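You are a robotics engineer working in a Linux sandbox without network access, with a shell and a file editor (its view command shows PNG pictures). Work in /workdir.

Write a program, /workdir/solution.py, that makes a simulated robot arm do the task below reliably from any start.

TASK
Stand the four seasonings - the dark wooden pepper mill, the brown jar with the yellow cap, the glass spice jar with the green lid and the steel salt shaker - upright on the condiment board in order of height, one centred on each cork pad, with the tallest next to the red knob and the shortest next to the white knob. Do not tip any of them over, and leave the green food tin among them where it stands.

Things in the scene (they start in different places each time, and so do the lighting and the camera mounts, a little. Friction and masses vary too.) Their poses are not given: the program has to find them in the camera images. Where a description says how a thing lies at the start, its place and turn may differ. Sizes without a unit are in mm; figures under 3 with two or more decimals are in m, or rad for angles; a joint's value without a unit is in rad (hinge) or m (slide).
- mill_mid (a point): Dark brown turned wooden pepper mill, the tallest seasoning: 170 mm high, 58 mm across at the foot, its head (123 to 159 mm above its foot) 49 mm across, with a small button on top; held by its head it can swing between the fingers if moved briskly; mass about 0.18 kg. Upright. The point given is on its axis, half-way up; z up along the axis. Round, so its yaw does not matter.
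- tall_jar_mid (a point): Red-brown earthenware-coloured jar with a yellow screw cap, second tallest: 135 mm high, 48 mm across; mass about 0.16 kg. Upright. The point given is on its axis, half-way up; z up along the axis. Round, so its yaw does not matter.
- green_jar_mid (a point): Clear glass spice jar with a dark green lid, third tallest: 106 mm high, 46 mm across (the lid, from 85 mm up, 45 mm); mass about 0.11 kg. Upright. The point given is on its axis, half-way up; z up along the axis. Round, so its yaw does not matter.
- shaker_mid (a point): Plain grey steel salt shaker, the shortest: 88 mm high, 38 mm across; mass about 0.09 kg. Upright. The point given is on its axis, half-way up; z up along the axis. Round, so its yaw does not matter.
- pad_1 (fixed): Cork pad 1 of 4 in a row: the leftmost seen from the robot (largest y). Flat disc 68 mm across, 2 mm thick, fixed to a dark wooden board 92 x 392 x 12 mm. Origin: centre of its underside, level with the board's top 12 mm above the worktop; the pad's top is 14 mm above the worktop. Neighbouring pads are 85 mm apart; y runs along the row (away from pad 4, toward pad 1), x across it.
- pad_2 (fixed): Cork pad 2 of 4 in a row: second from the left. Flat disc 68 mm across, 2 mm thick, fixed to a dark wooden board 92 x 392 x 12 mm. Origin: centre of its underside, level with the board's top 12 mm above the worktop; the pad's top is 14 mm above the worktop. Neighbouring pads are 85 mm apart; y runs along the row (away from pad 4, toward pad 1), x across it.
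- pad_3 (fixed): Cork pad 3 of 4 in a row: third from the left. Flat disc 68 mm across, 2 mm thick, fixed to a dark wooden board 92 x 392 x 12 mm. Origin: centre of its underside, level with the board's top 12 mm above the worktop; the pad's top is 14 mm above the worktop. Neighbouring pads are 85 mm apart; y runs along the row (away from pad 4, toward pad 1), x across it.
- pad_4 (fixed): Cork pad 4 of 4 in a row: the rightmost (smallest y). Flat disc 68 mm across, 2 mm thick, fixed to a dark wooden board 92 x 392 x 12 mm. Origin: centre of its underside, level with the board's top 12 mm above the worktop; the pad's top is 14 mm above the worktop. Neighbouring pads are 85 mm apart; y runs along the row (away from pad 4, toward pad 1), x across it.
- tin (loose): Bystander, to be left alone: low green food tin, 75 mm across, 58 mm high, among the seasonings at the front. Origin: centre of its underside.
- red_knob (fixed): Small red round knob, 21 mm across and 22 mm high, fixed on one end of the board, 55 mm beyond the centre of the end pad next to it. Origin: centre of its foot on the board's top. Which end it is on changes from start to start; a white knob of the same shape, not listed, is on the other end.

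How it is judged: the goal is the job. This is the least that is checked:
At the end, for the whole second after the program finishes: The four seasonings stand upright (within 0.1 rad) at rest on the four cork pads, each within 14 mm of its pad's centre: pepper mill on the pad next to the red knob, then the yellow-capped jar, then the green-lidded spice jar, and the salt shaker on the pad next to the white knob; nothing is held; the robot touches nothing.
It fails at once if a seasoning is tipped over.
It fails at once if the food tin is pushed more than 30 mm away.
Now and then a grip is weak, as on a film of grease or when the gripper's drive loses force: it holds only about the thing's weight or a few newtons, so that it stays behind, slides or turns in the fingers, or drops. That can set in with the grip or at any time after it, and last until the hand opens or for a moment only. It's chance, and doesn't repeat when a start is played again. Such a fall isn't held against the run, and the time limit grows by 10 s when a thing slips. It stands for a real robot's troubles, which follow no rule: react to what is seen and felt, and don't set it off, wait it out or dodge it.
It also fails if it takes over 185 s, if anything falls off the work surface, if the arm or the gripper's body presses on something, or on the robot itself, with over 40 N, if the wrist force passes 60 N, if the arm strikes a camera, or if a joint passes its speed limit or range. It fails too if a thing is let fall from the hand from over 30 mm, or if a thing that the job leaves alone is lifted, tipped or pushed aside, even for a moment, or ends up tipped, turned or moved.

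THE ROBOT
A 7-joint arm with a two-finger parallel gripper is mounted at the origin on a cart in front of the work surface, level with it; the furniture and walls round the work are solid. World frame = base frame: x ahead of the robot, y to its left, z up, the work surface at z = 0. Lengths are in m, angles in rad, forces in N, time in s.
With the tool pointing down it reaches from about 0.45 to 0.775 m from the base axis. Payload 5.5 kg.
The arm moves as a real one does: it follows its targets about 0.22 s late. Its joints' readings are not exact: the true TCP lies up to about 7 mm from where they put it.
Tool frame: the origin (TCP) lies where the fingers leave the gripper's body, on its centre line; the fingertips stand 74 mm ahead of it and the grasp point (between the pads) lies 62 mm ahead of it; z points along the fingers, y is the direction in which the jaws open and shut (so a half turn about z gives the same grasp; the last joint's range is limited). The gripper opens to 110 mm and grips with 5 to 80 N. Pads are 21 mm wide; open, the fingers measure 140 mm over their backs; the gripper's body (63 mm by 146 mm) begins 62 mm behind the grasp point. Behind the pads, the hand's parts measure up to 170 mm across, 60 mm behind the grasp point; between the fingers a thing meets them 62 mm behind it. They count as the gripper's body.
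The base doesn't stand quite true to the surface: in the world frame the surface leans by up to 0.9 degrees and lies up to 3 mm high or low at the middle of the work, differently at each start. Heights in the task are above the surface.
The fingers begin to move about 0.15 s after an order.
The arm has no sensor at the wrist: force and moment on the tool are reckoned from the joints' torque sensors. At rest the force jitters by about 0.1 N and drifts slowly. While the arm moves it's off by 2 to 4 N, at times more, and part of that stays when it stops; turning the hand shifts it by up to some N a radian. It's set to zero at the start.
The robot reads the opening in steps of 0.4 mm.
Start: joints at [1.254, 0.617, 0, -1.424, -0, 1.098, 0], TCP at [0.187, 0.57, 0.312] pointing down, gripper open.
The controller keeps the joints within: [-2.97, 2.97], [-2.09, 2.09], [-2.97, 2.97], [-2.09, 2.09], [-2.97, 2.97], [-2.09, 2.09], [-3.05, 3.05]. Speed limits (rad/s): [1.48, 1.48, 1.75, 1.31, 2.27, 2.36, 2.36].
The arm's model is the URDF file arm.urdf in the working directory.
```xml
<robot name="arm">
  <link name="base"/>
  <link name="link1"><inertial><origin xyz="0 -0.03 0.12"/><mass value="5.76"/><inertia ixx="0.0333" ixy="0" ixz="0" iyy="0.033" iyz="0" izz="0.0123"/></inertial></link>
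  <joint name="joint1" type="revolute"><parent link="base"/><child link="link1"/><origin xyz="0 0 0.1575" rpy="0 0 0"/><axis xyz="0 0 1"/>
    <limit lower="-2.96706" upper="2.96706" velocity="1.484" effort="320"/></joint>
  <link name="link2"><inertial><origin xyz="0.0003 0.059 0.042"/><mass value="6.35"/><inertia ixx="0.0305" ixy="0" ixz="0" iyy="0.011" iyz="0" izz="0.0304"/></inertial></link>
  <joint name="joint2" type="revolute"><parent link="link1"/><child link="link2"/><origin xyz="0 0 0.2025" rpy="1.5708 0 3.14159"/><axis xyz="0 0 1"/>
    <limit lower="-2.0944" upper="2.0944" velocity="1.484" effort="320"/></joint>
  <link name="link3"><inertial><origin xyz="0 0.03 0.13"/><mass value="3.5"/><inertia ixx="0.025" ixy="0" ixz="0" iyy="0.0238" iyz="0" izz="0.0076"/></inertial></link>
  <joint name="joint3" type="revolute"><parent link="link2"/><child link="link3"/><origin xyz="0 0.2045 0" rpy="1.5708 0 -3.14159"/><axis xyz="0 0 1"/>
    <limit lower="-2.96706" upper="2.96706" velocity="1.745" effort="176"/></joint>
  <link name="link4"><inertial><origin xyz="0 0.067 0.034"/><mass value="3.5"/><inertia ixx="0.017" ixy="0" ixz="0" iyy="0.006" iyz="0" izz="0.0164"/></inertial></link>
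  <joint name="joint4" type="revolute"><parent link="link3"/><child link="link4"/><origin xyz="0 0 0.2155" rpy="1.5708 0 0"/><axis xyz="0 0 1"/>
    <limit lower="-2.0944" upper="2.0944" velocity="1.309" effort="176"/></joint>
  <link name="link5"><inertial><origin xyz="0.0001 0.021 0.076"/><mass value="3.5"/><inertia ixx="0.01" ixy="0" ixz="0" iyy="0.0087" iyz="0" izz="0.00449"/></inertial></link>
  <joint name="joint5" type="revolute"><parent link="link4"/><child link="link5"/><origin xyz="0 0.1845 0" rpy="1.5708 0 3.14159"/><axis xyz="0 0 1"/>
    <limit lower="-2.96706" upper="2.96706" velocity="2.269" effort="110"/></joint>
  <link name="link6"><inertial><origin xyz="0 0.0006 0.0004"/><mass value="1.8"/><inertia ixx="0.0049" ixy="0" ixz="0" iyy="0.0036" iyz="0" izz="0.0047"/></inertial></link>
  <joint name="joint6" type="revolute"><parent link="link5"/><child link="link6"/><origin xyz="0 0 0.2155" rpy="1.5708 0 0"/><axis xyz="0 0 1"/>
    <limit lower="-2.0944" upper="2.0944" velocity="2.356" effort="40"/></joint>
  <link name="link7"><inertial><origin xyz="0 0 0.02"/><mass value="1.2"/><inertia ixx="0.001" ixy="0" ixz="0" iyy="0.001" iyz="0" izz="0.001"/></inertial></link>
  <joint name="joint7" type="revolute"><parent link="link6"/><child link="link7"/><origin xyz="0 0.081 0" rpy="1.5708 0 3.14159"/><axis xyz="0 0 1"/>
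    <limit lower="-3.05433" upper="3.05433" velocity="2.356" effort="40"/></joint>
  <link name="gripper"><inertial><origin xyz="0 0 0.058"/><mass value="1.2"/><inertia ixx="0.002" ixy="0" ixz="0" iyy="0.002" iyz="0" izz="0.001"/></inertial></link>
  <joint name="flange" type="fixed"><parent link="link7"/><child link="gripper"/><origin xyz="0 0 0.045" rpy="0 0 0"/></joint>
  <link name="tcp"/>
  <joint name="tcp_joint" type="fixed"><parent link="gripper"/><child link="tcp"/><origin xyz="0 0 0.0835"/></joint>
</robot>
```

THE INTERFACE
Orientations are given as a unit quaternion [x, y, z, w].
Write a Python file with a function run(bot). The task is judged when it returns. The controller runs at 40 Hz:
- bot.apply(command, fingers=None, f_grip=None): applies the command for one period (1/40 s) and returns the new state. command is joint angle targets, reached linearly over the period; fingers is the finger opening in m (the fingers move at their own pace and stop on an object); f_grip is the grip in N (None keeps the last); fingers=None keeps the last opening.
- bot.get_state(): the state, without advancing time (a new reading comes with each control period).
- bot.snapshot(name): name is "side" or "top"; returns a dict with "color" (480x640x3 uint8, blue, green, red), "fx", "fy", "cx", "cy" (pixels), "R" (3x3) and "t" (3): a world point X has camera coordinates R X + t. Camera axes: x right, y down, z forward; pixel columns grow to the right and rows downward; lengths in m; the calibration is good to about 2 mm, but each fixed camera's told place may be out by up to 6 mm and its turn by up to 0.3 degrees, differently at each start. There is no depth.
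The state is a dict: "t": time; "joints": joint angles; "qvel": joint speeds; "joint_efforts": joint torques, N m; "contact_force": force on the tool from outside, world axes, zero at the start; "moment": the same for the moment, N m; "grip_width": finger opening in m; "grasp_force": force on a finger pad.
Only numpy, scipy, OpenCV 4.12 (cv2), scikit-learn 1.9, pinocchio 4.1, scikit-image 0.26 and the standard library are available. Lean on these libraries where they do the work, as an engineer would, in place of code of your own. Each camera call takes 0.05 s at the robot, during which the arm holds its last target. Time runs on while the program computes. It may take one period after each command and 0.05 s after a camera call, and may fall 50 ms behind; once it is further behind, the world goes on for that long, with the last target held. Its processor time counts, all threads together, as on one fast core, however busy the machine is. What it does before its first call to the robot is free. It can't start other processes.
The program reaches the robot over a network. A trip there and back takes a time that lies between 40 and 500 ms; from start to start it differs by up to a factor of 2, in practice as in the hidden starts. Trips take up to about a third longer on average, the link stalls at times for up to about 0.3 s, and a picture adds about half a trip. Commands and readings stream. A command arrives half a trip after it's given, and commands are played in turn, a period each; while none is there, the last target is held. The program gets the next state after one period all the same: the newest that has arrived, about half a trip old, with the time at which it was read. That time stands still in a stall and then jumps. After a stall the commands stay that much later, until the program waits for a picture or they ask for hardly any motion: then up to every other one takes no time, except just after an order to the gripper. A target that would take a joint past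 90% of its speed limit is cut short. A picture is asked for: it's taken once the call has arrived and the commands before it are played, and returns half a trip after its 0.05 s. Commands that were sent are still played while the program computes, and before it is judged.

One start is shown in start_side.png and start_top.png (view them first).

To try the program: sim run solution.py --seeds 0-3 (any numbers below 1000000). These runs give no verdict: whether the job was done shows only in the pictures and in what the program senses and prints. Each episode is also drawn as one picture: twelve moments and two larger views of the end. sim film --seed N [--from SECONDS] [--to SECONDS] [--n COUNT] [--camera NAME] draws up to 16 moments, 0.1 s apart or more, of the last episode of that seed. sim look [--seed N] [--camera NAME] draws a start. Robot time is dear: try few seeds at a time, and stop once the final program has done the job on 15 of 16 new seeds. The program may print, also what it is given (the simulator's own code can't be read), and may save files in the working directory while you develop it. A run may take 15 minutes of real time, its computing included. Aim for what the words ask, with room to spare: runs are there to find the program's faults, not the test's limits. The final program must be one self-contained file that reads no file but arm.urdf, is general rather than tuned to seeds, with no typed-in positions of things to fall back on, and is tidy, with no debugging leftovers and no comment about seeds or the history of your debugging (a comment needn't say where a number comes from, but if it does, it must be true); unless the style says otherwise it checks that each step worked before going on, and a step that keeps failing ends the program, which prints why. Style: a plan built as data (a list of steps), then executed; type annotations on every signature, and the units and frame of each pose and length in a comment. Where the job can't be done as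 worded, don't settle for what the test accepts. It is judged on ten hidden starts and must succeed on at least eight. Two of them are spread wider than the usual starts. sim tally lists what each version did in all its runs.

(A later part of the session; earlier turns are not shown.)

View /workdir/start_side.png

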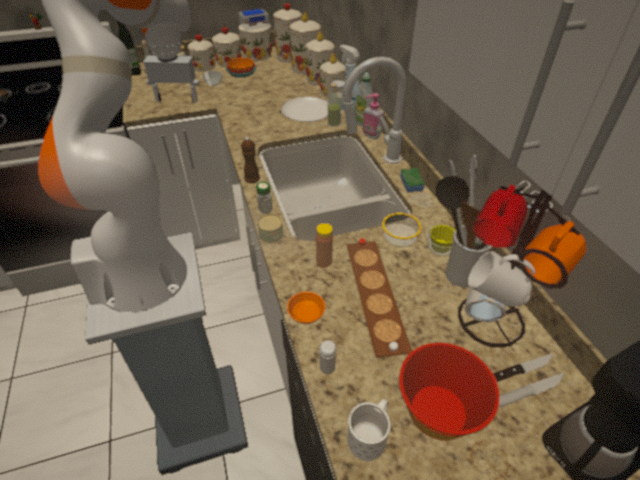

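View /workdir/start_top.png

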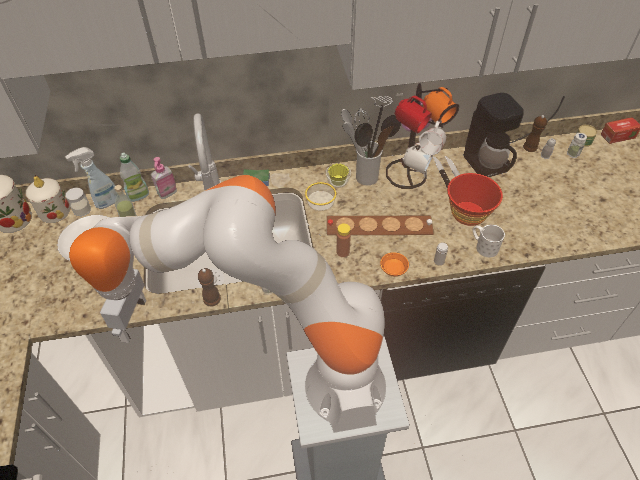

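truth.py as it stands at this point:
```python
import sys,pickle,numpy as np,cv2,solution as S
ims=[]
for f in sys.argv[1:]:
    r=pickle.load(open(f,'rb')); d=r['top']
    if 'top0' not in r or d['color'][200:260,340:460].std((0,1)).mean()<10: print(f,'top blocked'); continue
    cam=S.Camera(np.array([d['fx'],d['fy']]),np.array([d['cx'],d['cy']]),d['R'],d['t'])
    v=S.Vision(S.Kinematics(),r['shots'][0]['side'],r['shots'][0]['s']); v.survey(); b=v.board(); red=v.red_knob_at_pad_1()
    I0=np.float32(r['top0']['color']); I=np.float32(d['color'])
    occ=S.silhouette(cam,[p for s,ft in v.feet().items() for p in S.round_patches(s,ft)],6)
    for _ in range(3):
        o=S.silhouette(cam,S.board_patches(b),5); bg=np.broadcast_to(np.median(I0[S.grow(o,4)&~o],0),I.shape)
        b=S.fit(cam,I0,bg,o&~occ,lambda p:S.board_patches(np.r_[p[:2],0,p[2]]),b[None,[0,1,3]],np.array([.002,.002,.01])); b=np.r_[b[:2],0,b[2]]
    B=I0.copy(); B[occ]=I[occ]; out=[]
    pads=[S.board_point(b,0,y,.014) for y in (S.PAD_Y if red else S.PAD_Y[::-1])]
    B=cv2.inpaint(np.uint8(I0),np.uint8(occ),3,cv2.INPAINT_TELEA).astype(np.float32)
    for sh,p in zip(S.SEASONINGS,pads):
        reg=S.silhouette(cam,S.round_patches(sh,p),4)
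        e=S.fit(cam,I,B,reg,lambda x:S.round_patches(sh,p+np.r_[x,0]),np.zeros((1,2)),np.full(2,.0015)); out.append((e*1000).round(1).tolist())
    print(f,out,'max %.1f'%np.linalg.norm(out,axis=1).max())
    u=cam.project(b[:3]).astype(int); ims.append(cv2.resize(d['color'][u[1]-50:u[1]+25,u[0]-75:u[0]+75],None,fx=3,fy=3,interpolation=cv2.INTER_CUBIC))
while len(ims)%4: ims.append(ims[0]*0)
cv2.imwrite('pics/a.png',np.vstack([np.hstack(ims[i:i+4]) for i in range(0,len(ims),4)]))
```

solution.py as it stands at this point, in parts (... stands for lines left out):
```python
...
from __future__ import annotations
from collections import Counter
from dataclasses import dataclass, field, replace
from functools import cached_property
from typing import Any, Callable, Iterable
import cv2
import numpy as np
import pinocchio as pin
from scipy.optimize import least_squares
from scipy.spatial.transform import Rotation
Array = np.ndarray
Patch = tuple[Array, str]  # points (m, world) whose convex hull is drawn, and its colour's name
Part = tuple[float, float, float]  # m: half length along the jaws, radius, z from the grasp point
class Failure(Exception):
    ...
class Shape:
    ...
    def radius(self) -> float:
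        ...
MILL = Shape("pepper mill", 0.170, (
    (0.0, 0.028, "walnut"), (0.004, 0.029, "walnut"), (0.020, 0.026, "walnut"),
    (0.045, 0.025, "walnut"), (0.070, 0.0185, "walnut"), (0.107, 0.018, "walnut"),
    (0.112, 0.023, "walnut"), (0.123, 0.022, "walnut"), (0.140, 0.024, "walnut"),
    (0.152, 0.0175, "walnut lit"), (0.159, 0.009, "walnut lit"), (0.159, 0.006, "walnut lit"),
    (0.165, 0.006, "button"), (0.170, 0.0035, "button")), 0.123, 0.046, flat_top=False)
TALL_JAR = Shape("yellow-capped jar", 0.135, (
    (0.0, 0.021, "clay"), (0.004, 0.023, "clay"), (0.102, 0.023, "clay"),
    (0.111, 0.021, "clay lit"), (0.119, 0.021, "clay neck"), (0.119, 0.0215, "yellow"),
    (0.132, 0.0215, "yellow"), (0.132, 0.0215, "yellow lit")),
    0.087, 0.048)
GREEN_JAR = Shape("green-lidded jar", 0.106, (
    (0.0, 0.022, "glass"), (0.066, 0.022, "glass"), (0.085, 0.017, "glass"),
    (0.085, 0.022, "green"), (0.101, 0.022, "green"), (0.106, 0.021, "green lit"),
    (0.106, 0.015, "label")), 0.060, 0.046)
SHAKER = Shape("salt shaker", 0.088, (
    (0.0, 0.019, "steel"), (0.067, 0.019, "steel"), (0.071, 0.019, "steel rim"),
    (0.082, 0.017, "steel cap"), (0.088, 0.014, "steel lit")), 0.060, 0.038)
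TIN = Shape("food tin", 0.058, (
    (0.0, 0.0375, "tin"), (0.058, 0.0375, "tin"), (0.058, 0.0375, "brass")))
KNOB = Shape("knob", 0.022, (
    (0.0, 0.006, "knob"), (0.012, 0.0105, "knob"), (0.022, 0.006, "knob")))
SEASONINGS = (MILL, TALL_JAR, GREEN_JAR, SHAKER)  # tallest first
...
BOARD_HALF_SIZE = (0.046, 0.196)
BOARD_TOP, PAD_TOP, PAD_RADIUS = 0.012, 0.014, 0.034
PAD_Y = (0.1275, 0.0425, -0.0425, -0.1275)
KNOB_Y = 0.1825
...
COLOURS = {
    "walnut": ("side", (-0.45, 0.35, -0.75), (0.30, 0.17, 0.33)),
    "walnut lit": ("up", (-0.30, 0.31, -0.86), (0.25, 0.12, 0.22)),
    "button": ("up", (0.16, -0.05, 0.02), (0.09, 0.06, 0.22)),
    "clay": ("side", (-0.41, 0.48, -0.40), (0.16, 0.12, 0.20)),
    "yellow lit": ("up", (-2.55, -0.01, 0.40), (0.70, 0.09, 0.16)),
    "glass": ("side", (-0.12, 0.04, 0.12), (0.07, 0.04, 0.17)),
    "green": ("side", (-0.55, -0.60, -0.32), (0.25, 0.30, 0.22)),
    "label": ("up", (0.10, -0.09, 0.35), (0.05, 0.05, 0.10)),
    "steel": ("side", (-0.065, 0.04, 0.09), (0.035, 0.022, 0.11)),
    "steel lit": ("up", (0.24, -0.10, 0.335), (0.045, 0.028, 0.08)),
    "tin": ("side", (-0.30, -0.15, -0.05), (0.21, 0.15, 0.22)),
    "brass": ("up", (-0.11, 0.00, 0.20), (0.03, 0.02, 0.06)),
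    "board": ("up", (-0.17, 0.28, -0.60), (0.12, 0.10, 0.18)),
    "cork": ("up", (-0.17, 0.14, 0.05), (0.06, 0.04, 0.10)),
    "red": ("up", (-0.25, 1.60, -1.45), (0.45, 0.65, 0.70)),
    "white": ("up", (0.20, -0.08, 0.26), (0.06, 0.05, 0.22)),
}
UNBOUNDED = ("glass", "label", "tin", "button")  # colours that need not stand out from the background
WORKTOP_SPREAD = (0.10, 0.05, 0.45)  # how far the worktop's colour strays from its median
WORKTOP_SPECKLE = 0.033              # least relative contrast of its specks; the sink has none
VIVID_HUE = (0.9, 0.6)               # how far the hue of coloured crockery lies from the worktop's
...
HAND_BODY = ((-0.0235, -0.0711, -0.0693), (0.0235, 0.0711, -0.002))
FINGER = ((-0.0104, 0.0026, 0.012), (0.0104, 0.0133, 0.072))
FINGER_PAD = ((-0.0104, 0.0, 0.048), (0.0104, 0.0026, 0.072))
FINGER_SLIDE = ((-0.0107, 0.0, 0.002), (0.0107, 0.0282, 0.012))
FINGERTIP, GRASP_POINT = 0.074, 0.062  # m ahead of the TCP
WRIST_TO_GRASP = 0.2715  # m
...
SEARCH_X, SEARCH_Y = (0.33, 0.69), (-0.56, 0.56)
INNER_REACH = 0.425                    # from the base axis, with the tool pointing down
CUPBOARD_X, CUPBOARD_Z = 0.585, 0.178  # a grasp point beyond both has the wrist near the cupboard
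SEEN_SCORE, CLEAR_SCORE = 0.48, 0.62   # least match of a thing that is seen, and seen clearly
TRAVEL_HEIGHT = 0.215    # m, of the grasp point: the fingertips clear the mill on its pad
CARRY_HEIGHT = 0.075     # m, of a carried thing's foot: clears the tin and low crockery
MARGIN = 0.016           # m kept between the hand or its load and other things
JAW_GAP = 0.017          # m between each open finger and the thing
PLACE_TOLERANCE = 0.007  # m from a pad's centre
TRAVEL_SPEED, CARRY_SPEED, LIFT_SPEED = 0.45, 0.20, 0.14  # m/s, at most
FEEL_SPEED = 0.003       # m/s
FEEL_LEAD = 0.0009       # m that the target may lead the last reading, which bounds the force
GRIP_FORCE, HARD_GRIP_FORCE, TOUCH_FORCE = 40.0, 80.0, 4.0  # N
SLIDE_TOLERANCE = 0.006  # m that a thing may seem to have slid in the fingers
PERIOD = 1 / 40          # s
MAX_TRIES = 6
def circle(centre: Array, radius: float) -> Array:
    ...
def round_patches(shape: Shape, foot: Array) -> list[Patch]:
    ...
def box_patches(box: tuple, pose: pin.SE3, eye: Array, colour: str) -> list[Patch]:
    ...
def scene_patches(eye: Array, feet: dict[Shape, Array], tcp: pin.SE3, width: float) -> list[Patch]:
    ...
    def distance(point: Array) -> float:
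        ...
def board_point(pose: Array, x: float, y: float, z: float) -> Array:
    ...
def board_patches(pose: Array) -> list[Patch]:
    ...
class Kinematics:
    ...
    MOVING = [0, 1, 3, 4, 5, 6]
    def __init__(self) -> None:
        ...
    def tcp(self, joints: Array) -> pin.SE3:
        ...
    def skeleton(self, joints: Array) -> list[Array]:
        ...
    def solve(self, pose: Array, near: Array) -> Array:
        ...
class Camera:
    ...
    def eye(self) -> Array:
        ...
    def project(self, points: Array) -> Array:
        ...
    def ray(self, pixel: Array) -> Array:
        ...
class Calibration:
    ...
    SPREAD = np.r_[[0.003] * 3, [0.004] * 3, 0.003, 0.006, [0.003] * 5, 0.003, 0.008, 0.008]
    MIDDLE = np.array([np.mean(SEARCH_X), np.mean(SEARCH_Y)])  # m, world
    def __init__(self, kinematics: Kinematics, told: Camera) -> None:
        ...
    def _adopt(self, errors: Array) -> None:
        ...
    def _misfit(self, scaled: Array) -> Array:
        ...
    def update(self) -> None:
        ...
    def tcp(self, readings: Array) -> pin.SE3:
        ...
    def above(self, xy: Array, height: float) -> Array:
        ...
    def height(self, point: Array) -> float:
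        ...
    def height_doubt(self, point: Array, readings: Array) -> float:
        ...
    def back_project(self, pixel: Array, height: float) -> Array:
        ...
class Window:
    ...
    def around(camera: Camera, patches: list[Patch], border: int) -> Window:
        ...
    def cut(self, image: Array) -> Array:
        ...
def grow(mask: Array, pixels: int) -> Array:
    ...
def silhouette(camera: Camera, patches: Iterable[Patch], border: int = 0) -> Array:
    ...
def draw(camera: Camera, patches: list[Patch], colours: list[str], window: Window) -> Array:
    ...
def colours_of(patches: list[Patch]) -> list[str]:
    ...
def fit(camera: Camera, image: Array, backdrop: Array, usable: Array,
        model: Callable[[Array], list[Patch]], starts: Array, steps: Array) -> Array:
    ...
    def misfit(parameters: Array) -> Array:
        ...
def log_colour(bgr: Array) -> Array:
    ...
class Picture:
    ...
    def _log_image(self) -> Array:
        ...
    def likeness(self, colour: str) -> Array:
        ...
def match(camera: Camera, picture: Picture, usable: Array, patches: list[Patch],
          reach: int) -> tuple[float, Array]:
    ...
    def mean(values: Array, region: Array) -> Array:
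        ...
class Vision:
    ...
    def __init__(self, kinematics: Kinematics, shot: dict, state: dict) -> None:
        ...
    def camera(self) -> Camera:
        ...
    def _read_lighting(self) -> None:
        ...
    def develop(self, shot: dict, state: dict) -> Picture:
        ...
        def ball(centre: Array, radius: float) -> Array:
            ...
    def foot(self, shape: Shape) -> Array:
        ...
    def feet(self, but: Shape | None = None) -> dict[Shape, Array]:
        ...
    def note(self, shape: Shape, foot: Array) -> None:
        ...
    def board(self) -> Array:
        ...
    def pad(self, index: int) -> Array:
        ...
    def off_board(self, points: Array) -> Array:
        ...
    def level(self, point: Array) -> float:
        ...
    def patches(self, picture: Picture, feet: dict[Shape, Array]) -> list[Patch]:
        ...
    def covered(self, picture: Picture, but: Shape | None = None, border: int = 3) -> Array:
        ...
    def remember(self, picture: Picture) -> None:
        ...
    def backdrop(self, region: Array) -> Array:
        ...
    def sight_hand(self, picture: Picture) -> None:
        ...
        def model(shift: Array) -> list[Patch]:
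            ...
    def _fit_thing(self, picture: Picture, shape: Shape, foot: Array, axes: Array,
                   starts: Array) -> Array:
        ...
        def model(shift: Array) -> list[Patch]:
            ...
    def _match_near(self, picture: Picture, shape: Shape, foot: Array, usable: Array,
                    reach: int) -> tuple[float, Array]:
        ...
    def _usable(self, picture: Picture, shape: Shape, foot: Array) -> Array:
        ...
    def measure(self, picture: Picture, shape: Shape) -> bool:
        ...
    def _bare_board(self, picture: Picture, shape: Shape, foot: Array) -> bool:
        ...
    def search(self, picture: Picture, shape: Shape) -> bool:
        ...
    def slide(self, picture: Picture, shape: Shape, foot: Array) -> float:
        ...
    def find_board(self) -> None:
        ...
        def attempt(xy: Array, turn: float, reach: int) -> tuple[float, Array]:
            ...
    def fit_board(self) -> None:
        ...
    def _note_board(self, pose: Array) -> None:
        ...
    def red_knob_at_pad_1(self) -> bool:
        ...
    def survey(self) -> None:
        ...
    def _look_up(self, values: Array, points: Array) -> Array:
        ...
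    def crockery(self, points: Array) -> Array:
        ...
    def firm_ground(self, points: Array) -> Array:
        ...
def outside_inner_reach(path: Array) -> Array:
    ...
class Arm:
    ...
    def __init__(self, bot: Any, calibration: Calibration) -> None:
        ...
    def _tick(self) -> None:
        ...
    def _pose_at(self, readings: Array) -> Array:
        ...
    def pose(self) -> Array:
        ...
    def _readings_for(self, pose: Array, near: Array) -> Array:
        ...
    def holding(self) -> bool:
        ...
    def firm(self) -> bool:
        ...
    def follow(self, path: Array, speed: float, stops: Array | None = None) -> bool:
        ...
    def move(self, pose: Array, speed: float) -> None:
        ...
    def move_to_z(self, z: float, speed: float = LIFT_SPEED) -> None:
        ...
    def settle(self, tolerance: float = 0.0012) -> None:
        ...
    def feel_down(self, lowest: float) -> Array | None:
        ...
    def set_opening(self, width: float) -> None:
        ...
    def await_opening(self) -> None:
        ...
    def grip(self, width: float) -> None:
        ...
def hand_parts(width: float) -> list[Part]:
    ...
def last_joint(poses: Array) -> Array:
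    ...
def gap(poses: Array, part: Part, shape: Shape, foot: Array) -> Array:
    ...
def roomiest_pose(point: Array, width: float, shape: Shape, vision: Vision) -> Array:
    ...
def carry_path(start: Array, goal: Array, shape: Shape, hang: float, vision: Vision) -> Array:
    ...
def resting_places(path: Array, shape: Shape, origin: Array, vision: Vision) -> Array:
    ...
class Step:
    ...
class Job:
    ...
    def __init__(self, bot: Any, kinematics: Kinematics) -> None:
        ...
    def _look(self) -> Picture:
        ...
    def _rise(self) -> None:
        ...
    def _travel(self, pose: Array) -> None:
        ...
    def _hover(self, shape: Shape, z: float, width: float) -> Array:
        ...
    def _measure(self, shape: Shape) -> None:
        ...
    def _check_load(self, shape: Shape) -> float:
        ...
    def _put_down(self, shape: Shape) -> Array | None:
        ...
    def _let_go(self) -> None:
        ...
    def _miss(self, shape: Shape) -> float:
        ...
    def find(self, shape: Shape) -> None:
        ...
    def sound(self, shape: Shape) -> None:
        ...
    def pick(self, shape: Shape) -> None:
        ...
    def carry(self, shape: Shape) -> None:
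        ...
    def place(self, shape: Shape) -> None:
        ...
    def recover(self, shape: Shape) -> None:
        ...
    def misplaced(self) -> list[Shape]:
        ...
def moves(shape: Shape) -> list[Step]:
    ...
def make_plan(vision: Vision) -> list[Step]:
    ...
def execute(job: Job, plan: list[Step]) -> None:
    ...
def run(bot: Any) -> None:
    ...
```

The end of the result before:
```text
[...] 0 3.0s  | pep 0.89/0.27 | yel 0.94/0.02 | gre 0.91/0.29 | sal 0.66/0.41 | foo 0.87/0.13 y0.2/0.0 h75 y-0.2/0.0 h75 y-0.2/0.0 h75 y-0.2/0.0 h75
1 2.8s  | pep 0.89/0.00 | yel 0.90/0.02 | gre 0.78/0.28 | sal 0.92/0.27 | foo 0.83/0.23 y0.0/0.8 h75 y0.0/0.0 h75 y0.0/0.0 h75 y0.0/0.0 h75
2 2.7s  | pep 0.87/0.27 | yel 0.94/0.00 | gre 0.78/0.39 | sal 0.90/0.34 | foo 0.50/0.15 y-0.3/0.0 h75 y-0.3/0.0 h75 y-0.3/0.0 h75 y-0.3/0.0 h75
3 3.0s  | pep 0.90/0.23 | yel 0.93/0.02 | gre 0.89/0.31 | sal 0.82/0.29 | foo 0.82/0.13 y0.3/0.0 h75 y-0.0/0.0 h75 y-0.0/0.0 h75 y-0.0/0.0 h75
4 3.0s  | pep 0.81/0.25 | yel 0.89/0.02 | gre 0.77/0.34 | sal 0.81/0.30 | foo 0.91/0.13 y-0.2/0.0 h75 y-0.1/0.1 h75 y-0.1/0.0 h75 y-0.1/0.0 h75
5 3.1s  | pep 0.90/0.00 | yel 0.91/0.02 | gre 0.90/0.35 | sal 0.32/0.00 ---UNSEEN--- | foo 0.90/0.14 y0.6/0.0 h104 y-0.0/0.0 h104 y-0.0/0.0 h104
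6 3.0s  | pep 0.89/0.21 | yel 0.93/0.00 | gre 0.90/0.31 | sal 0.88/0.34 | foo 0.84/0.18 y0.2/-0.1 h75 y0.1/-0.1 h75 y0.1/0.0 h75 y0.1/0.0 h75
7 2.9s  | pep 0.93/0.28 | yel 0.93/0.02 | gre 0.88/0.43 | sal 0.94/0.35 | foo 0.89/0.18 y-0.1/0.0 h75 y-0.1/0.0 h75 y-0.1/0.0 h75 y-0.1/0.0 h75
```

```bash
cd /workdir && sed -i 's/"brass": ("up", (-0.11, 0.00, 0.20), (0.03, 0.02, 0.06))/"brass": ("up", (-0.11, 0.00, 0.20), (0.05, 0.035, 0.09))/' solution.py && python vtest.py | sed 's/ ([-0-9. ]*)//g' | head -56 | grep -o 'foo [0-9./]*' | sort | sed -n '1,4p'; python vtest.py | head -56| grep -o 'foo [0-9./]*' | cut -d/ -f2 | sort | tail -2; sim run dev.py --seeds 11-14 > log3.txt; cat log3.txt
```

```text
foo 0.59/0.52
foo 0.64/0.46
foo 0.71/0.37
foo 0.71/0.41
0.62
0.63
seed 11: ran (137.78 s, 8.33 s of it while the program computed)
  peaks (forces smoothed over 0.04 s; joint_speed as a share of its limit): {'wrist_N': 14.48, 'joint_speed': 0.6}
  printed:
      2.5 +0.1 measure yello 0.89 [0.3943 0.2072 0.    ]
      2.6 +0.1 measure peppe 0.81 [ 0.5158 -0.1315  0.    ]
      2.7 +0.1 measure green 0.67 [0.3983 0.3205 0.    ]
      2.8 +0.1 measure food  0.91 [0.3819 0.0584 0.    ]
      2.8 +0.1 measure salt  0.92 [ 0.4227 -0.3335  0.    ]
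      5.3 +0.2 measure green 0.66 [0.3999 0.3172 0.    ]
      6.6 +7.1 feel_down above lowest 0.0168
      3.0 +11.8 sound green-lidded jar
     16.5 +0.1 measure yello 0.89 [ 0.3955  0.2049 -0.001 ]
     17.6 +2.7 feel_down above lowest 0.0062
     14.9 +6.4 sound yellow-capped jar
     24.0 +0.1 measure salt  0.93 [ 0.4224 -0.3351  0.0007]
     25.3 +4.4 feel_down above lowest 0.0168
     21.2 +9.8 sound salt shaker
     33.2 +0.1 measure salt  0.93 [ 0.4218 -0.3375  0.0027]
     35.8 +1.2 grip 0.0376 40.0N
     38.1 +0.1 slide -0.0006
     31.1 +7.2 pick salt shaker
     41.8 +0.1 slide 0.0015
     38.2 +3.7 carry salt shaker
     42.7 +3.3 feel_down above lowest 0.0115
     48.7 +0.1 measure salt  0.84 [ 0.6083 -0.1892  0.0169]
    salt shaker: 0.8 mm from its pad's centre
     41.9 +6.9 place salt shaker
     50.9 +0.1 measure peppe 0.82 [ 0.5144 -0.1357  0.0017]
     52.5 +1.1 grip 0.0472 39.0N
     55.1 +0.1 slide 0.0018
     48.8 +6.4 pick pepper mill
     59.0 +0.1 slide -0.0025
     55.2 +3.9 carry pepper mill
     59.9 +3.2 feel_down above lowest 0.0083
     65.4 +0.2 measure peppe 0.94 [ 0.5076 -0.4199  0.0173]
    pepper mill: 2.9 mm from its pad's centre
     59.1 +6.5 place pepper mill
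     68.5 +0.1 measure yello 0.88 [ 0.3946  0.2053 -0.0017]
     70.4 +1.2 grip 0.0472 39.9N
     72.8 +0.1 slide 0.0007
     65.5 +7.4 pick yellow-capped jar
     78.1 +0.1 slide -0.0016
     73.0 +5.2 carry yellow-capped jar
     79.0 +3.4 feel_down above lowest 0.0076
     84.8 +0.2 measure yello 0.79 [ 0.5401 -0.3413  0.017 ]
    yellow-capped jar: 3.4 mm from its pad's centre
     78.2 +6.8 place yellow-capped jar
     88.0 +0.2 measure green 0.86 [ 0.3996  0.3191 -0.0026]
     90.1 +1.2 grip 0.0454 40.0N
     92.5 +0.1 slide 0.0012
     85.0 +7.7 pick green-lidded jar
     98.1 +0.1 slide -0.0016
     92.7 +5.5 carry green-lidded jar
     99.0 +3.5 feel_down above lowest 0.0066
    105.1 +0.1 measure green 0.53 [ 0.573  -0.2634  0.0162]
    green-lidded jar: 3.1 mm from its pad's centre
     98.2 +7.0 place green-lidded jar
    108.9 +0.1 measure peppe 0.95 [ 0.5079 -0.4196  0.0167]
    109.0 +0.2 measure yello 0.79 [ 0.5402 -0.3407  0.0164]
    109.2 +0.1 measure green 0.56 [ 0.573  -0.2635  0.0162]
    109.3 +0.0 measure salt  0.47 [ 0.6082 -0.1888  0.016 ]
    109.8 +0.2 measure salt  0.49 [ 0.6196 -0.1697  0.016 ]
    113.5 +0.3 measure salt  0.49 [ 0.6193 -0.1699  0.0161]
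    at 117 s, pick salt shaker: the grip is weak (29 N)
    119.6 +0.2 measure salt  0.48 [ 0.6207 -0.1704  0.0159]
    at 125 s, pick salt shaker: the grip is weak (0 N)
    127.2 +0.0 measure salt  0.33 [ 0.6208 -0.1702  0.0157]
    at 127 s, pick salt shaker: it does not stand where it should
    at 131 s, pick salt shaker: it is nowhere to be seen standing
    at 133 s, pick salt shaker: it is nowhere to be seen standing
    at 135 s, pick salt shaker: it is nowhere to be seen standing
    Stopped: 6 failures, the last in pick salt shaker: it is nowhere to be seen standing
    misfit [0.1, -0.4, -0.1, -0.2, 0.3, -1.0, 0.5, 0.5, 0.4, -0.3, 0.3, 0.1, -0.0, -0.0, 0.9, -0.8, 0.3, -0.3, 0.4, 0.8, -1.3, 0.0, 1.3, -0.1, -0.8, 0.8, 0.8, -0.2, -0.1, 0.3, 0.2, 0.1, 0.1, 0.4, -0.4, -0.2, -0.2, -0.1, 0.0, 1.2, -0.3, -1.6, -0.1, -1.2, -0.3, -0.1, 0.3, 0.6, 0.3, 0.3, -0.5]
    data/r476129.pkl
seed 12: ran (145.21 s, 7.93 s of it while the program computed)
  peaks (forces smoothed over 0.04 s; joint_speed as a share of its limit): {'wrist_N': 15.02, 'joint_speed': 0.6}
  printed:
      2.5 +0.1 measure yello 0.90 [0.3787 0.196  0.    ]
      2.5 +0.1 measure peppe 0.87 [ 0.4297 -0.1819 -0.    ]
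      2.6 +0.1 measure green 0.89 [ 0.4118 -0.3723 -0.    ]
      2.7 +0.0 measure food  0.77 [0.3833 0.0599 0.    ]
      5.7 +0.1 measure yello 0.91 [ 0.3856  0.1959 -0.    ]
      6.8 +5.9 feel_down above lowest 0.0176
      3.2 +10.4 sound yellow-capped jar
     16.5 +0.1 measure green 0.90 [ 4.169e-01 -3.741e-01  4.000e-04]
     17.6 +4.6 feel_down above lowest 0.0217
     13.6 +9.8 sound green-lidded jar
     24.6 +0.1 measure green 0.89 [ 0.4155 -0.3774  0.0044]
     26.9 +1.2 grip 0.0450 39.9N
     29.8 +0.1 slide -0.0028
     23.4 +6.5 pick green-lidded jar
     31.9 +0.1 slide -0.0007
    at 32 s, carry green-lidded jar: the grip gave way (slid 0 mm)
     33.1 +2.6 feel_down above lowest 0.0095
     38.8 +0.1 measure green 0.90 [ 0.414  -0.3775  0.0044]
    at 42 s, pick green-lidded jar: the grip is weak (6 N)
     45.1 +0.1 measure green 0.90 [ 0.4125 -0.3781  0.0044]
     47.7 +1.2 grip 0.0450 39.9N
     50.3 +0.1 slide -0.0026
     44.4 +6.1 pick green-lidded jar
     52.4 +0.1 slide -0.0028
    at 52 s, carry green-lidded jar: the grip gave way (slid 0 mm)
     53.6 +3.2 feel_down above lowest 0.0075
     59.6 +0.1 measure green 0.89 [ 0.4111 -0.3776  0.0044]
     61.7 +1.3 grip 0.0450 39.9N
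     64.4 +0.1 slide -0.0023
     58.8 +5.7 pick green-lidded jar
     68.0 +0.1 slide -0.0051
     64.5 +3.7 carry green-lidded jar
     69.2 +3.5 feel_down above lowest 0.0099
     75.3 +0.1 measure green 0.87 [ 0.5387 -0.2223  0.0168]
    green-lidded jar: 1.7 mm from its pad's centre
     68.2 +7.2 place green-lidded jar
     77.9 +0.1 measure peppe 0.88 [ 0.4343 -0.1863  0.0021]
     79.9 +1.2 grip 0.0472 39.4N
     82.4 +0.1 slide 0.0000
     75.4 +7.1 pick pepper mill
     85.9 +0.1 slide 0.0014
     82.5 +3.6 carry pepper mill
     87.0 +3.1 feel_down above lowest 0.0083
     92.5 +0.2 measure peppe 0.87 [ 0.558  -0.0548  0.0163]
    pepper mill: 1.3 mm from its pad's centre
     86.0 +6.6 place pepper mill
     94.7 +0.1 measure yello 0.91 [ 0.3843  0.193  -0.0005]
     96.6 +1.2 grip 0.0476 40.0N
     99.3 +0.1 slide -0.0002
     92.6 +6.7 pick yellow-capped jar
    103.9 +0.1 slide -0.0019
     99.4 +4.6 carry yellow-capped jar
    105.0 +2.9 feel_down above lowest 0.0084
    110.5 +0.0 measure yello 0.95 [ 0.5468 -0.1352  0.0172]
    yellow-capped jar: 5.1 mm from its pad's centre
    104.0 +6.5 place yellow-capped jar
    114.1 +0.1 measure salt  0.75 [ 0.4019  0.2788 -0.0011]
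    116.5 +0.1 measure salt  0.76 [ 0.402   0.2791 -0.0011]
    117.8 +2.3 feel_down above lowest 0.0058
    114.2 +7.2 sound salt shaker
    122.3 +0.2 measure salt  0.76 [ 0.402   0.2787 -0.0011]
    124.5 +1.2 grip 0.0376 40.0N
    126.9 +0.1 slide 0.0007
    121.4 +5.6 pick salt shaker
    132.7 +0.1 slide -0.0015
    127.0 +5.7 carry salt shaker
    133.5 +3.0 feel_down above lowest 0.0078
    139.2 +0.1 measure salt  0.89 [ 0.5293 -0.3072  0.0184]
    salt shaker: 2.3 mm from its pad's centre
    132.7 +6.6 place salt shaker
    143.2 +0.2 measure peppe 0.86 [ 0.5574 -0.0556  0.0169]
    143.4 +0.1 measure yello 0.95 [ 0.5466 -0.1355  0.0174]
    143.4 +0.1 measure green 0.88 [ 0.5378 -0.2236  0.0179]
    143.5 +0.1 measure salt  0.89 [ 0.5293 -0.3072  0.0184]
    Done: the four seasonings are seen standing on their pads.
    misfit [-0.0, -0.5, -0.5, 0.8, -0.5, -0.3, 0.2, 1.0, 0.2, -0.3, 0.1, 0.1, -0.0, 0.7, 1.2, -0.9, 0.5, 0.2, 0.4, 0.3, 0.1, -0.0, 0.0, -0.0, 0.2, -0.1, 0.0, -0.1, 0.0, -1.0, -0.8, -0.3, 0.2, 0.5, -0.2, -0.0, -0.2, 0.6, 0.1, -0.2, -0.0, -0.3, -0.3, 0.5, -0.1, -0.3, 0.6, -0.0, 0.2, 0.3, 0.4]
    data/r490779.pkl
seed 13: ran (117.33 s, 6.67 s of it while the program computed)
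  peaks (forces smoothed over 0.04 s; joint_speed as a share of its limit): {'wrist_N': 19.15, 'joint_speed': 0.6}
  printed:
      2.6 +0.1 measure yello 0.93 [ 0.4616 -0.087   0.    ]
      2.6 +0.1 measure peppe 0.70 [ 0.5108 -0.4598 -0.    ]
      2.8 +0.1 measure green 0.92 [0.4044 0.2973 0.    ]
      2.9 +0.1 measure food  0.77 [0.3925 0.0626 0.    ]
      3.0 +0.1 measure salt  0.93 [0.3883 0.3993 0.    ]
      5.3 +0.1 measure salt  0.93 [0.3913 0.4016 0.    ]
      6.7 +5.1 feel_down above lowest 0.0265
      3.2 +9.7 sound salt shaker
     14.7 +0.1 measure green 0.90 [0.4059 0.2896 0.0041]
     15.9 +3.3 feel_down above lowest 0.0047
     13.0 +7.4 sound green-lidded jar
     22.9 +0.1 measure yello 0.94 [ 4.644e-01 -8.830e-02  4.000e-04]
     23.7 +4.3 feel_down above lowest 0.0115
     20.4 +8.6 sound yellow-capped jar
     31.4 +0.1 measure peppe 0.70 [ 0.5141 -0.4601 -0.0014]
     33.1 +1.2 grip 0.0472 39.9N
     35.5 +0.1 slide 0.0019
     29.0 +6.7 pick pepper mill
     38.6 +0.1 slide 0.0015
     35.7 +3.0 carry pepper mill
     39.4 +4.2 feel_down above lowest 0.0081
     45.9 +0.1 measure peppe 0.91 [ 0.555  -0.3187  0.0129]
    pepper mill: 1.9 mm from its pad's centre
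     38.7 +7.3 place pepper mill
     48.1 +0.1 measure yello 0.93 [ 4.642e-01 -8.960e-02  3.000e-04]
     50.0 +1.4 grip 0.0472 40.0N
     52.8 +0.1 slide 0.0001
     46.0 +6.9 pick yellow-capped jar
     56.1 +0.1 slide -0.0009
     52.9 +3.4 carry yellow-capped jar
     57.1 +3.8 feel_down above lowest 0.0082
     63.4 +0.1 measure yello 0.95 [ 0.5645 -0.2318  0.0131]
    yellow-capped jar: 0.6 mm from its pad's centre
     56.3 +7.2 place yellow-capped jar
     66.4 +0.1 measure green 0.92 [0.4071 0.2902 0.0024]
     68.5 +1.2 grip 0.0450 40.0N
     71.0 +0.1 slide 0.0006
     63.5 +7.7 pick green-lidded jar
     75.9 +0.1 slide -0.0001
     71.2 +4.9 carry green-lidded jar
     76.8 +3.6 feel_down above lowest 0.0074
     83.2 +0.1 measure green 0.88 [ 0.5731 -0.1478  0.0132]
    green-lidded jar: 0.2 mm from its pad's centre
     76.0 +7.3 place green-lidded jar
     86.0 +0.1 measure salt  0.90 [0.3915 0.3906 0.0029]
     88.0 +1.2 grip 0.0376 40.0N
     90.5 +0.1 slide 0.0250
    at 90 s, pick salt shaker: the grip is weak (slid 25 mm)
     90.6 +1.6 feel_down above lowest 0.0035
     95.3 +0.1 measure salt  0.91 [0.3922 0.3901 0.0028]
     97.4 +1.2 grip 0.0376 40.0N
     99.9 +0.0 slide -0.0003
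     94.0 +5.9 pick salt shaker
    105.0 +0.1 slide -0.0016
    100.0 +5.2 carry salt shaker
    106.0 +3.3 feel_down above lowest 0.0071
    112.2 +0.1 measure salt  0.84 [ 0.5804 -0.0606  0.0132]
    salt shaker: 2.5 mm from its pad's centre
    105.1 +7.2 place salt shaker
    115.4 +0.1 measure peppe 0.91 [ 0.555  -0.3182  0.0122]
    115.5 +0.1 measure yello 0.94 [ 0.5646 -0.2313  0.0125]
    115.6 +0.1 measure green 0.89 [ 0.5728 -0.1479  0.0129]
    115.7 +0.1 measure salt  0.82 [ 0.5805 -0.0607  0.0132]
    Done: the four seasonings are seen standing on their pads.
    misfit [0.4, -0.5, 0.5, 0.4, 0.2, -0.1, -0.2, 1.3, -0.0, -0.2, -0.0, -0.0, 0.0, -0.0, -0.9, 0.6, -0.0, 0.2, 0.2, 0.4, -0.1, 0.6, -0.1, 0.2, -0.5, -0.5, 0.0, 0.3, -0.3, -1.0, -0.1, 0.0, 0.6, 0.3, -0.3, -0.3, -0.1, -0.3, 0.8, 0.2, 0.6, -0.8, 0.2, -0.5, -0.2, -0.1, -0.1]
    data/r491420.pkl
seed 14: ran (111.57 s, 6.59 s of it while the program computed)
  peaks (forces smoothed over 0.04 s; joint_speed as a share of its limit): {'wrist_N': 17.66, 'joint_speed': 0.6}
  printed:
      2.5 +0.1 measure yello 0.87 [0.3917 0.371  0.    ]
      2.6 +0.1 measure peppe 0.83 [ 0.4222 -0.3671 -0.    ]
      2.7 +0.1 measure green 0.91 [ 0.4415 -0.1101 -0.    ]
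      2.8 +0.1 measure food  0.78 [0.3813 0.0508 0.    ]
      2.9 +0.2 measure salt  0.68 [0.4082 0.2443 0.    ]
      5.4 +0.1 measure yello 0.84 [0.3971 0.3807 0.    ]
      6.6 +7.5 feel_down above lowest 0.0185
      3.3 +11.6 sound yellow-capped jar
     16.7 +0.1 measure salt  0.67 [ 4.138e-01  2.514e-01 -3.000e-04]
     18.1 +2.7 feel_down above lowest 0.0067
     14.9 +7.1 sound salt shaker
     24.4 +0.1 measure green 0.91 [ 0.4456 -0.1056  0.0011]
     25.6 +4.4 feel_down above lowest 0.0101
     22.1 +9.0 sound green-lidded jar
     33.3 +0.1 measure peppe 0.83 [ 0.4257 -0.3643  0.0021]
     35.0 +1.2 grip 0.0469 39.7N
     37.5 +0.1 slide -0.0007
     31.1 +6.5 pick pepper mill
     41.5 +0.1 slide -0.0007
     37.6 +4.0 carry pepper mill
     42.4 +3.5 feel_down above lowest 0.0094
     48.1 +0.1 measure peppe 0.88 [ 0.566  -0.1432  0.0151]
    pepper mill: 2.6 mm from its pad's centre
     41.6 +6.7 place pepper mill
     50.1 +0.1 measure green 0.91 [ 4.460e-01 -1.058e-01  4.000e-04]
     52.2 +1.2 grip 0.0450 40.0N
     54.7 +0.1 slide 0.0001
     48.2 +6.5 pick green-lidded jar
     58.4 +0.1 slide -0.0011
     54.8 +3.7 carry green-lidded jar
     59.3 +3.4 feel_down above lowest 0.0102
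     65.2 +0.2 measure green 0.87 [ 0.5542 -0.3128  0.0152]
    green-lidded jar: 1.5 mm from its pad's centre
     58.5 +7.0 place green-lidded jar
     68.2 +0.1 measure salt  0.68 [ 0.4131  0.2521 -0.0021]
     70.4 +1.2 grip 0.0372 40.0N
     72.8 +0.1 slide 0.0026
     65.4 +7.5 pick salt shaker
     78.6 +0.1 slide -0.0004
     72.9 +5.8 carry salt shaker
     79.5 +3.3 feel_down above lowest 0.0090
     85.7 +0.1 measure salt  0.92 [ 0.5479 -0.3988  0.016 ]
    salt shaker: 1.4 mm from its pad's centre
     78.7 +7.1 place salt shaker
     89.2 +0.1 measure yello 0.86 [ 0.3968  0.3813 -0.0033]
     91.0 +1.2 grip 0.0472 39.9N
     93.5 +0.1 slide 0.0019
     85.8 +7.8 pick yellow-capped jar
     99.3 +0.1 slide -0.0001
     93.6 +5.8 carry yellow-capped jar
    100.2 +3.2 feel_down above lowest 0.0072
    106.1 +0.1 measure yello 0.91 [ 0.5591 -0.2287  0.015 ]
    yellow-capped jar: 1.7 mm from its pad's centre
     99.4 +6.7 place yellow-capped jar
    109.7 +0.1 measure peppe 0.88 [ 0.565  -0.1439  0.0146]
    109.8 +0.1 measure yello 0.90 [ 0.5591 -0.2287  0.015 ]
    109.8 +0.1 measure green 0.87 [ 0.5538 -0.313   0.0154]
    109.9 +0.1 measure salt  0.91 [ 0.5479 -0.3986  0.0158]
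    Done: the four seasonings are seen standing on their pads.
    misfit [-0.5, -0.4, -0.3, 0.4, 0.2, 0.1, 0.1, 1.4, 0.2, -0.3, 0.1, -0.0, -0.0, -0.2, 0.7, -0.7, -0.1, 0.5, 0.5, -0.0, -0.3, 0.5, 0.1, -0.5, 0.3, 0.1, -0.1, 0.5, -0.0, 0.1, 0.1, -0.7, 0.1, 0.2, -0.3, -0.4, -0.4, -0.5, -0.1, 0.6, -0.6, 0.1, 0.2, 0.4, 0.0]
    data/r496411.pkl
seed 11 drawn, picture: /workdir/pics/film_24_11.png
seed 12 drawn, picture: /workdir/pics/film_24_12.png
seed 13 drawn, picture: /workdir/pics/film_24_13.png
seed 14 drawn, picture: /workdir/pics/film_24_14.png
4 run
```

View /workdir/pics/film_24_11.png

```bash
cd /workdir && python - <<'E'
import pickle,cv2,numpy as np
d=pickle.load(open('data/r476129.pkl','rb'))
ims=[]
for s in d['shots']:
    t=s['s']['t']
    if t>100 or 47<t<50 or 83<t<86 or t<1:
        im=cv2.resize(s['side']['color'][210:420,210:380],None,fx=2,fy=2,interpolation=cv2.INTER_CUBIC); cv2.putText(im,'%.0f'%t,(5,20),0,.7,(0,255,255),2); ims.append(im)
cv2.imwrite('pics/a.png',np.vstack([np.hstack(ims[:4]),np.hstack(ims[4:8])]))
E
cat truth.py
```

View /workdir/pics/a.png

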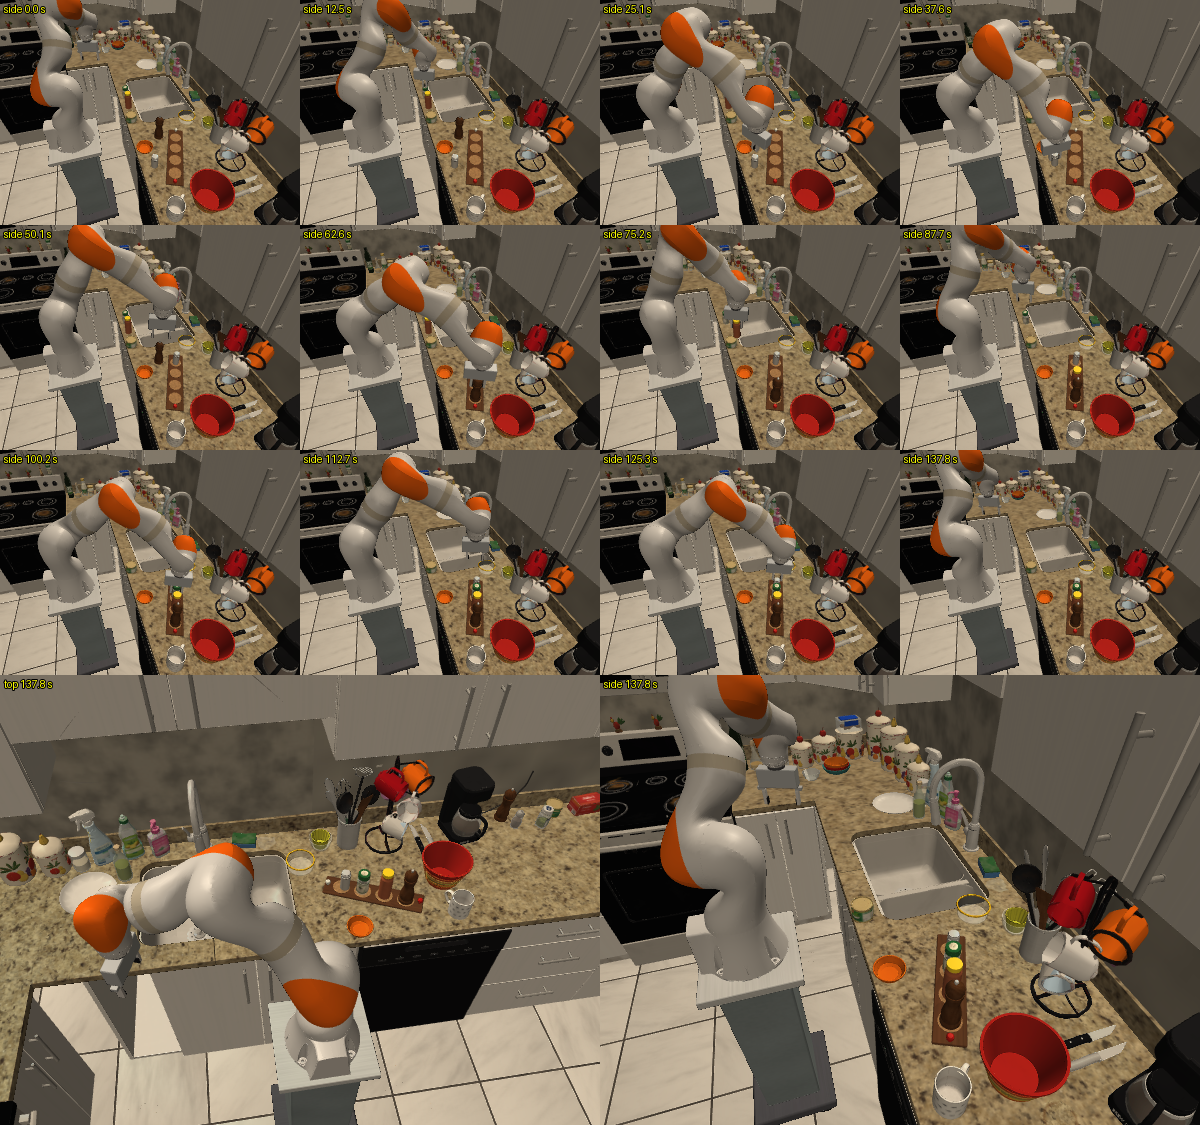

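```text
import sys,pickle,numpy as np,cv2,solution as S
ims=[]
for f in sys.argv[1:]:
    r=pickle.load(open(f,'rb')); d=r['top']
    if 'top0' not in r or d['color'][200:260,340:460].std((0,1)).mean()<10: print(f,'top blocked'); continue
    cam=S.Camera(np.array([d['fx'],d['fy']]),np.array([d['cx'],d['cy']]),d['R'],d['t'])
    v=S.Vision(S.Kinematics(),r['shots'][0]['side'],r['shots'][0]['s']); v.survey(); b=v.board(); red=v.red_knob_at_pad_1()
    I0=np.float32(r['top0']['color']); I=np.float32(d['color'])
    occ=S.silhouette(cam,[p for s,ft in v.feet().items() for p in S.round_patches(s,ft)],6)
    for _ in range(3):
        o=S.silhouette(cam,S.board_patches(b),5); bg=np.broadcast_to(np.median(I0[S.grow(o,4)&~o],0),I.shape)
        b=S.fit(cam,I0,bg,o&~occ,lambda p:S.board_patches(np.r_[p[:2],0,p[2]]),b[None,[0,1,3]],np.array([.002,.002,.01])); b=np.r_[b[:2],0,b[2]]
    B=I0.copy(); B[occ]=I[occ]; out=[]
    pads=[S.board_point(b,0,y,.014) for y in (S.PAD_Y if red else S.PAD_Y[::-1])]
    B=cv2.inpaint(np.uint8(I0),np.uint8(occ),3,cv2.INPAINT_TELEA).astype(np.float32)
    for sh,p in zip(S.SEASONINGS,pads):
        reg=S.silhouette(cam,S.round_patches(sh,p),4)
        e=S.fit(cam,I,B,reg,lambda x:S.round_patches(sh,p+np.r_[x,0]),np.zeros((1,2)),np.full(2,.0015)); out.append((e*1000).round(1).tolist())
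    print(f,out,'max %.1f'%np.linalg.norm(out,axis=1).max())
    u=cam.project(b[:3]).astype(int); ims.append(cv2.resize(d['color'][u[1]-50:u[1]+25,u[0]-75:u[0]+75],None,fx=3,fy=3,interpolation=cv2.INTER_CUBIC))
while len(ims)%4: ims.append(ims[0]*0)
cv2.imwrite('pics/a.png',np.vstack([np.hstack(ims[i:i+4]) for i in range(0,len(ims),4)]))
```

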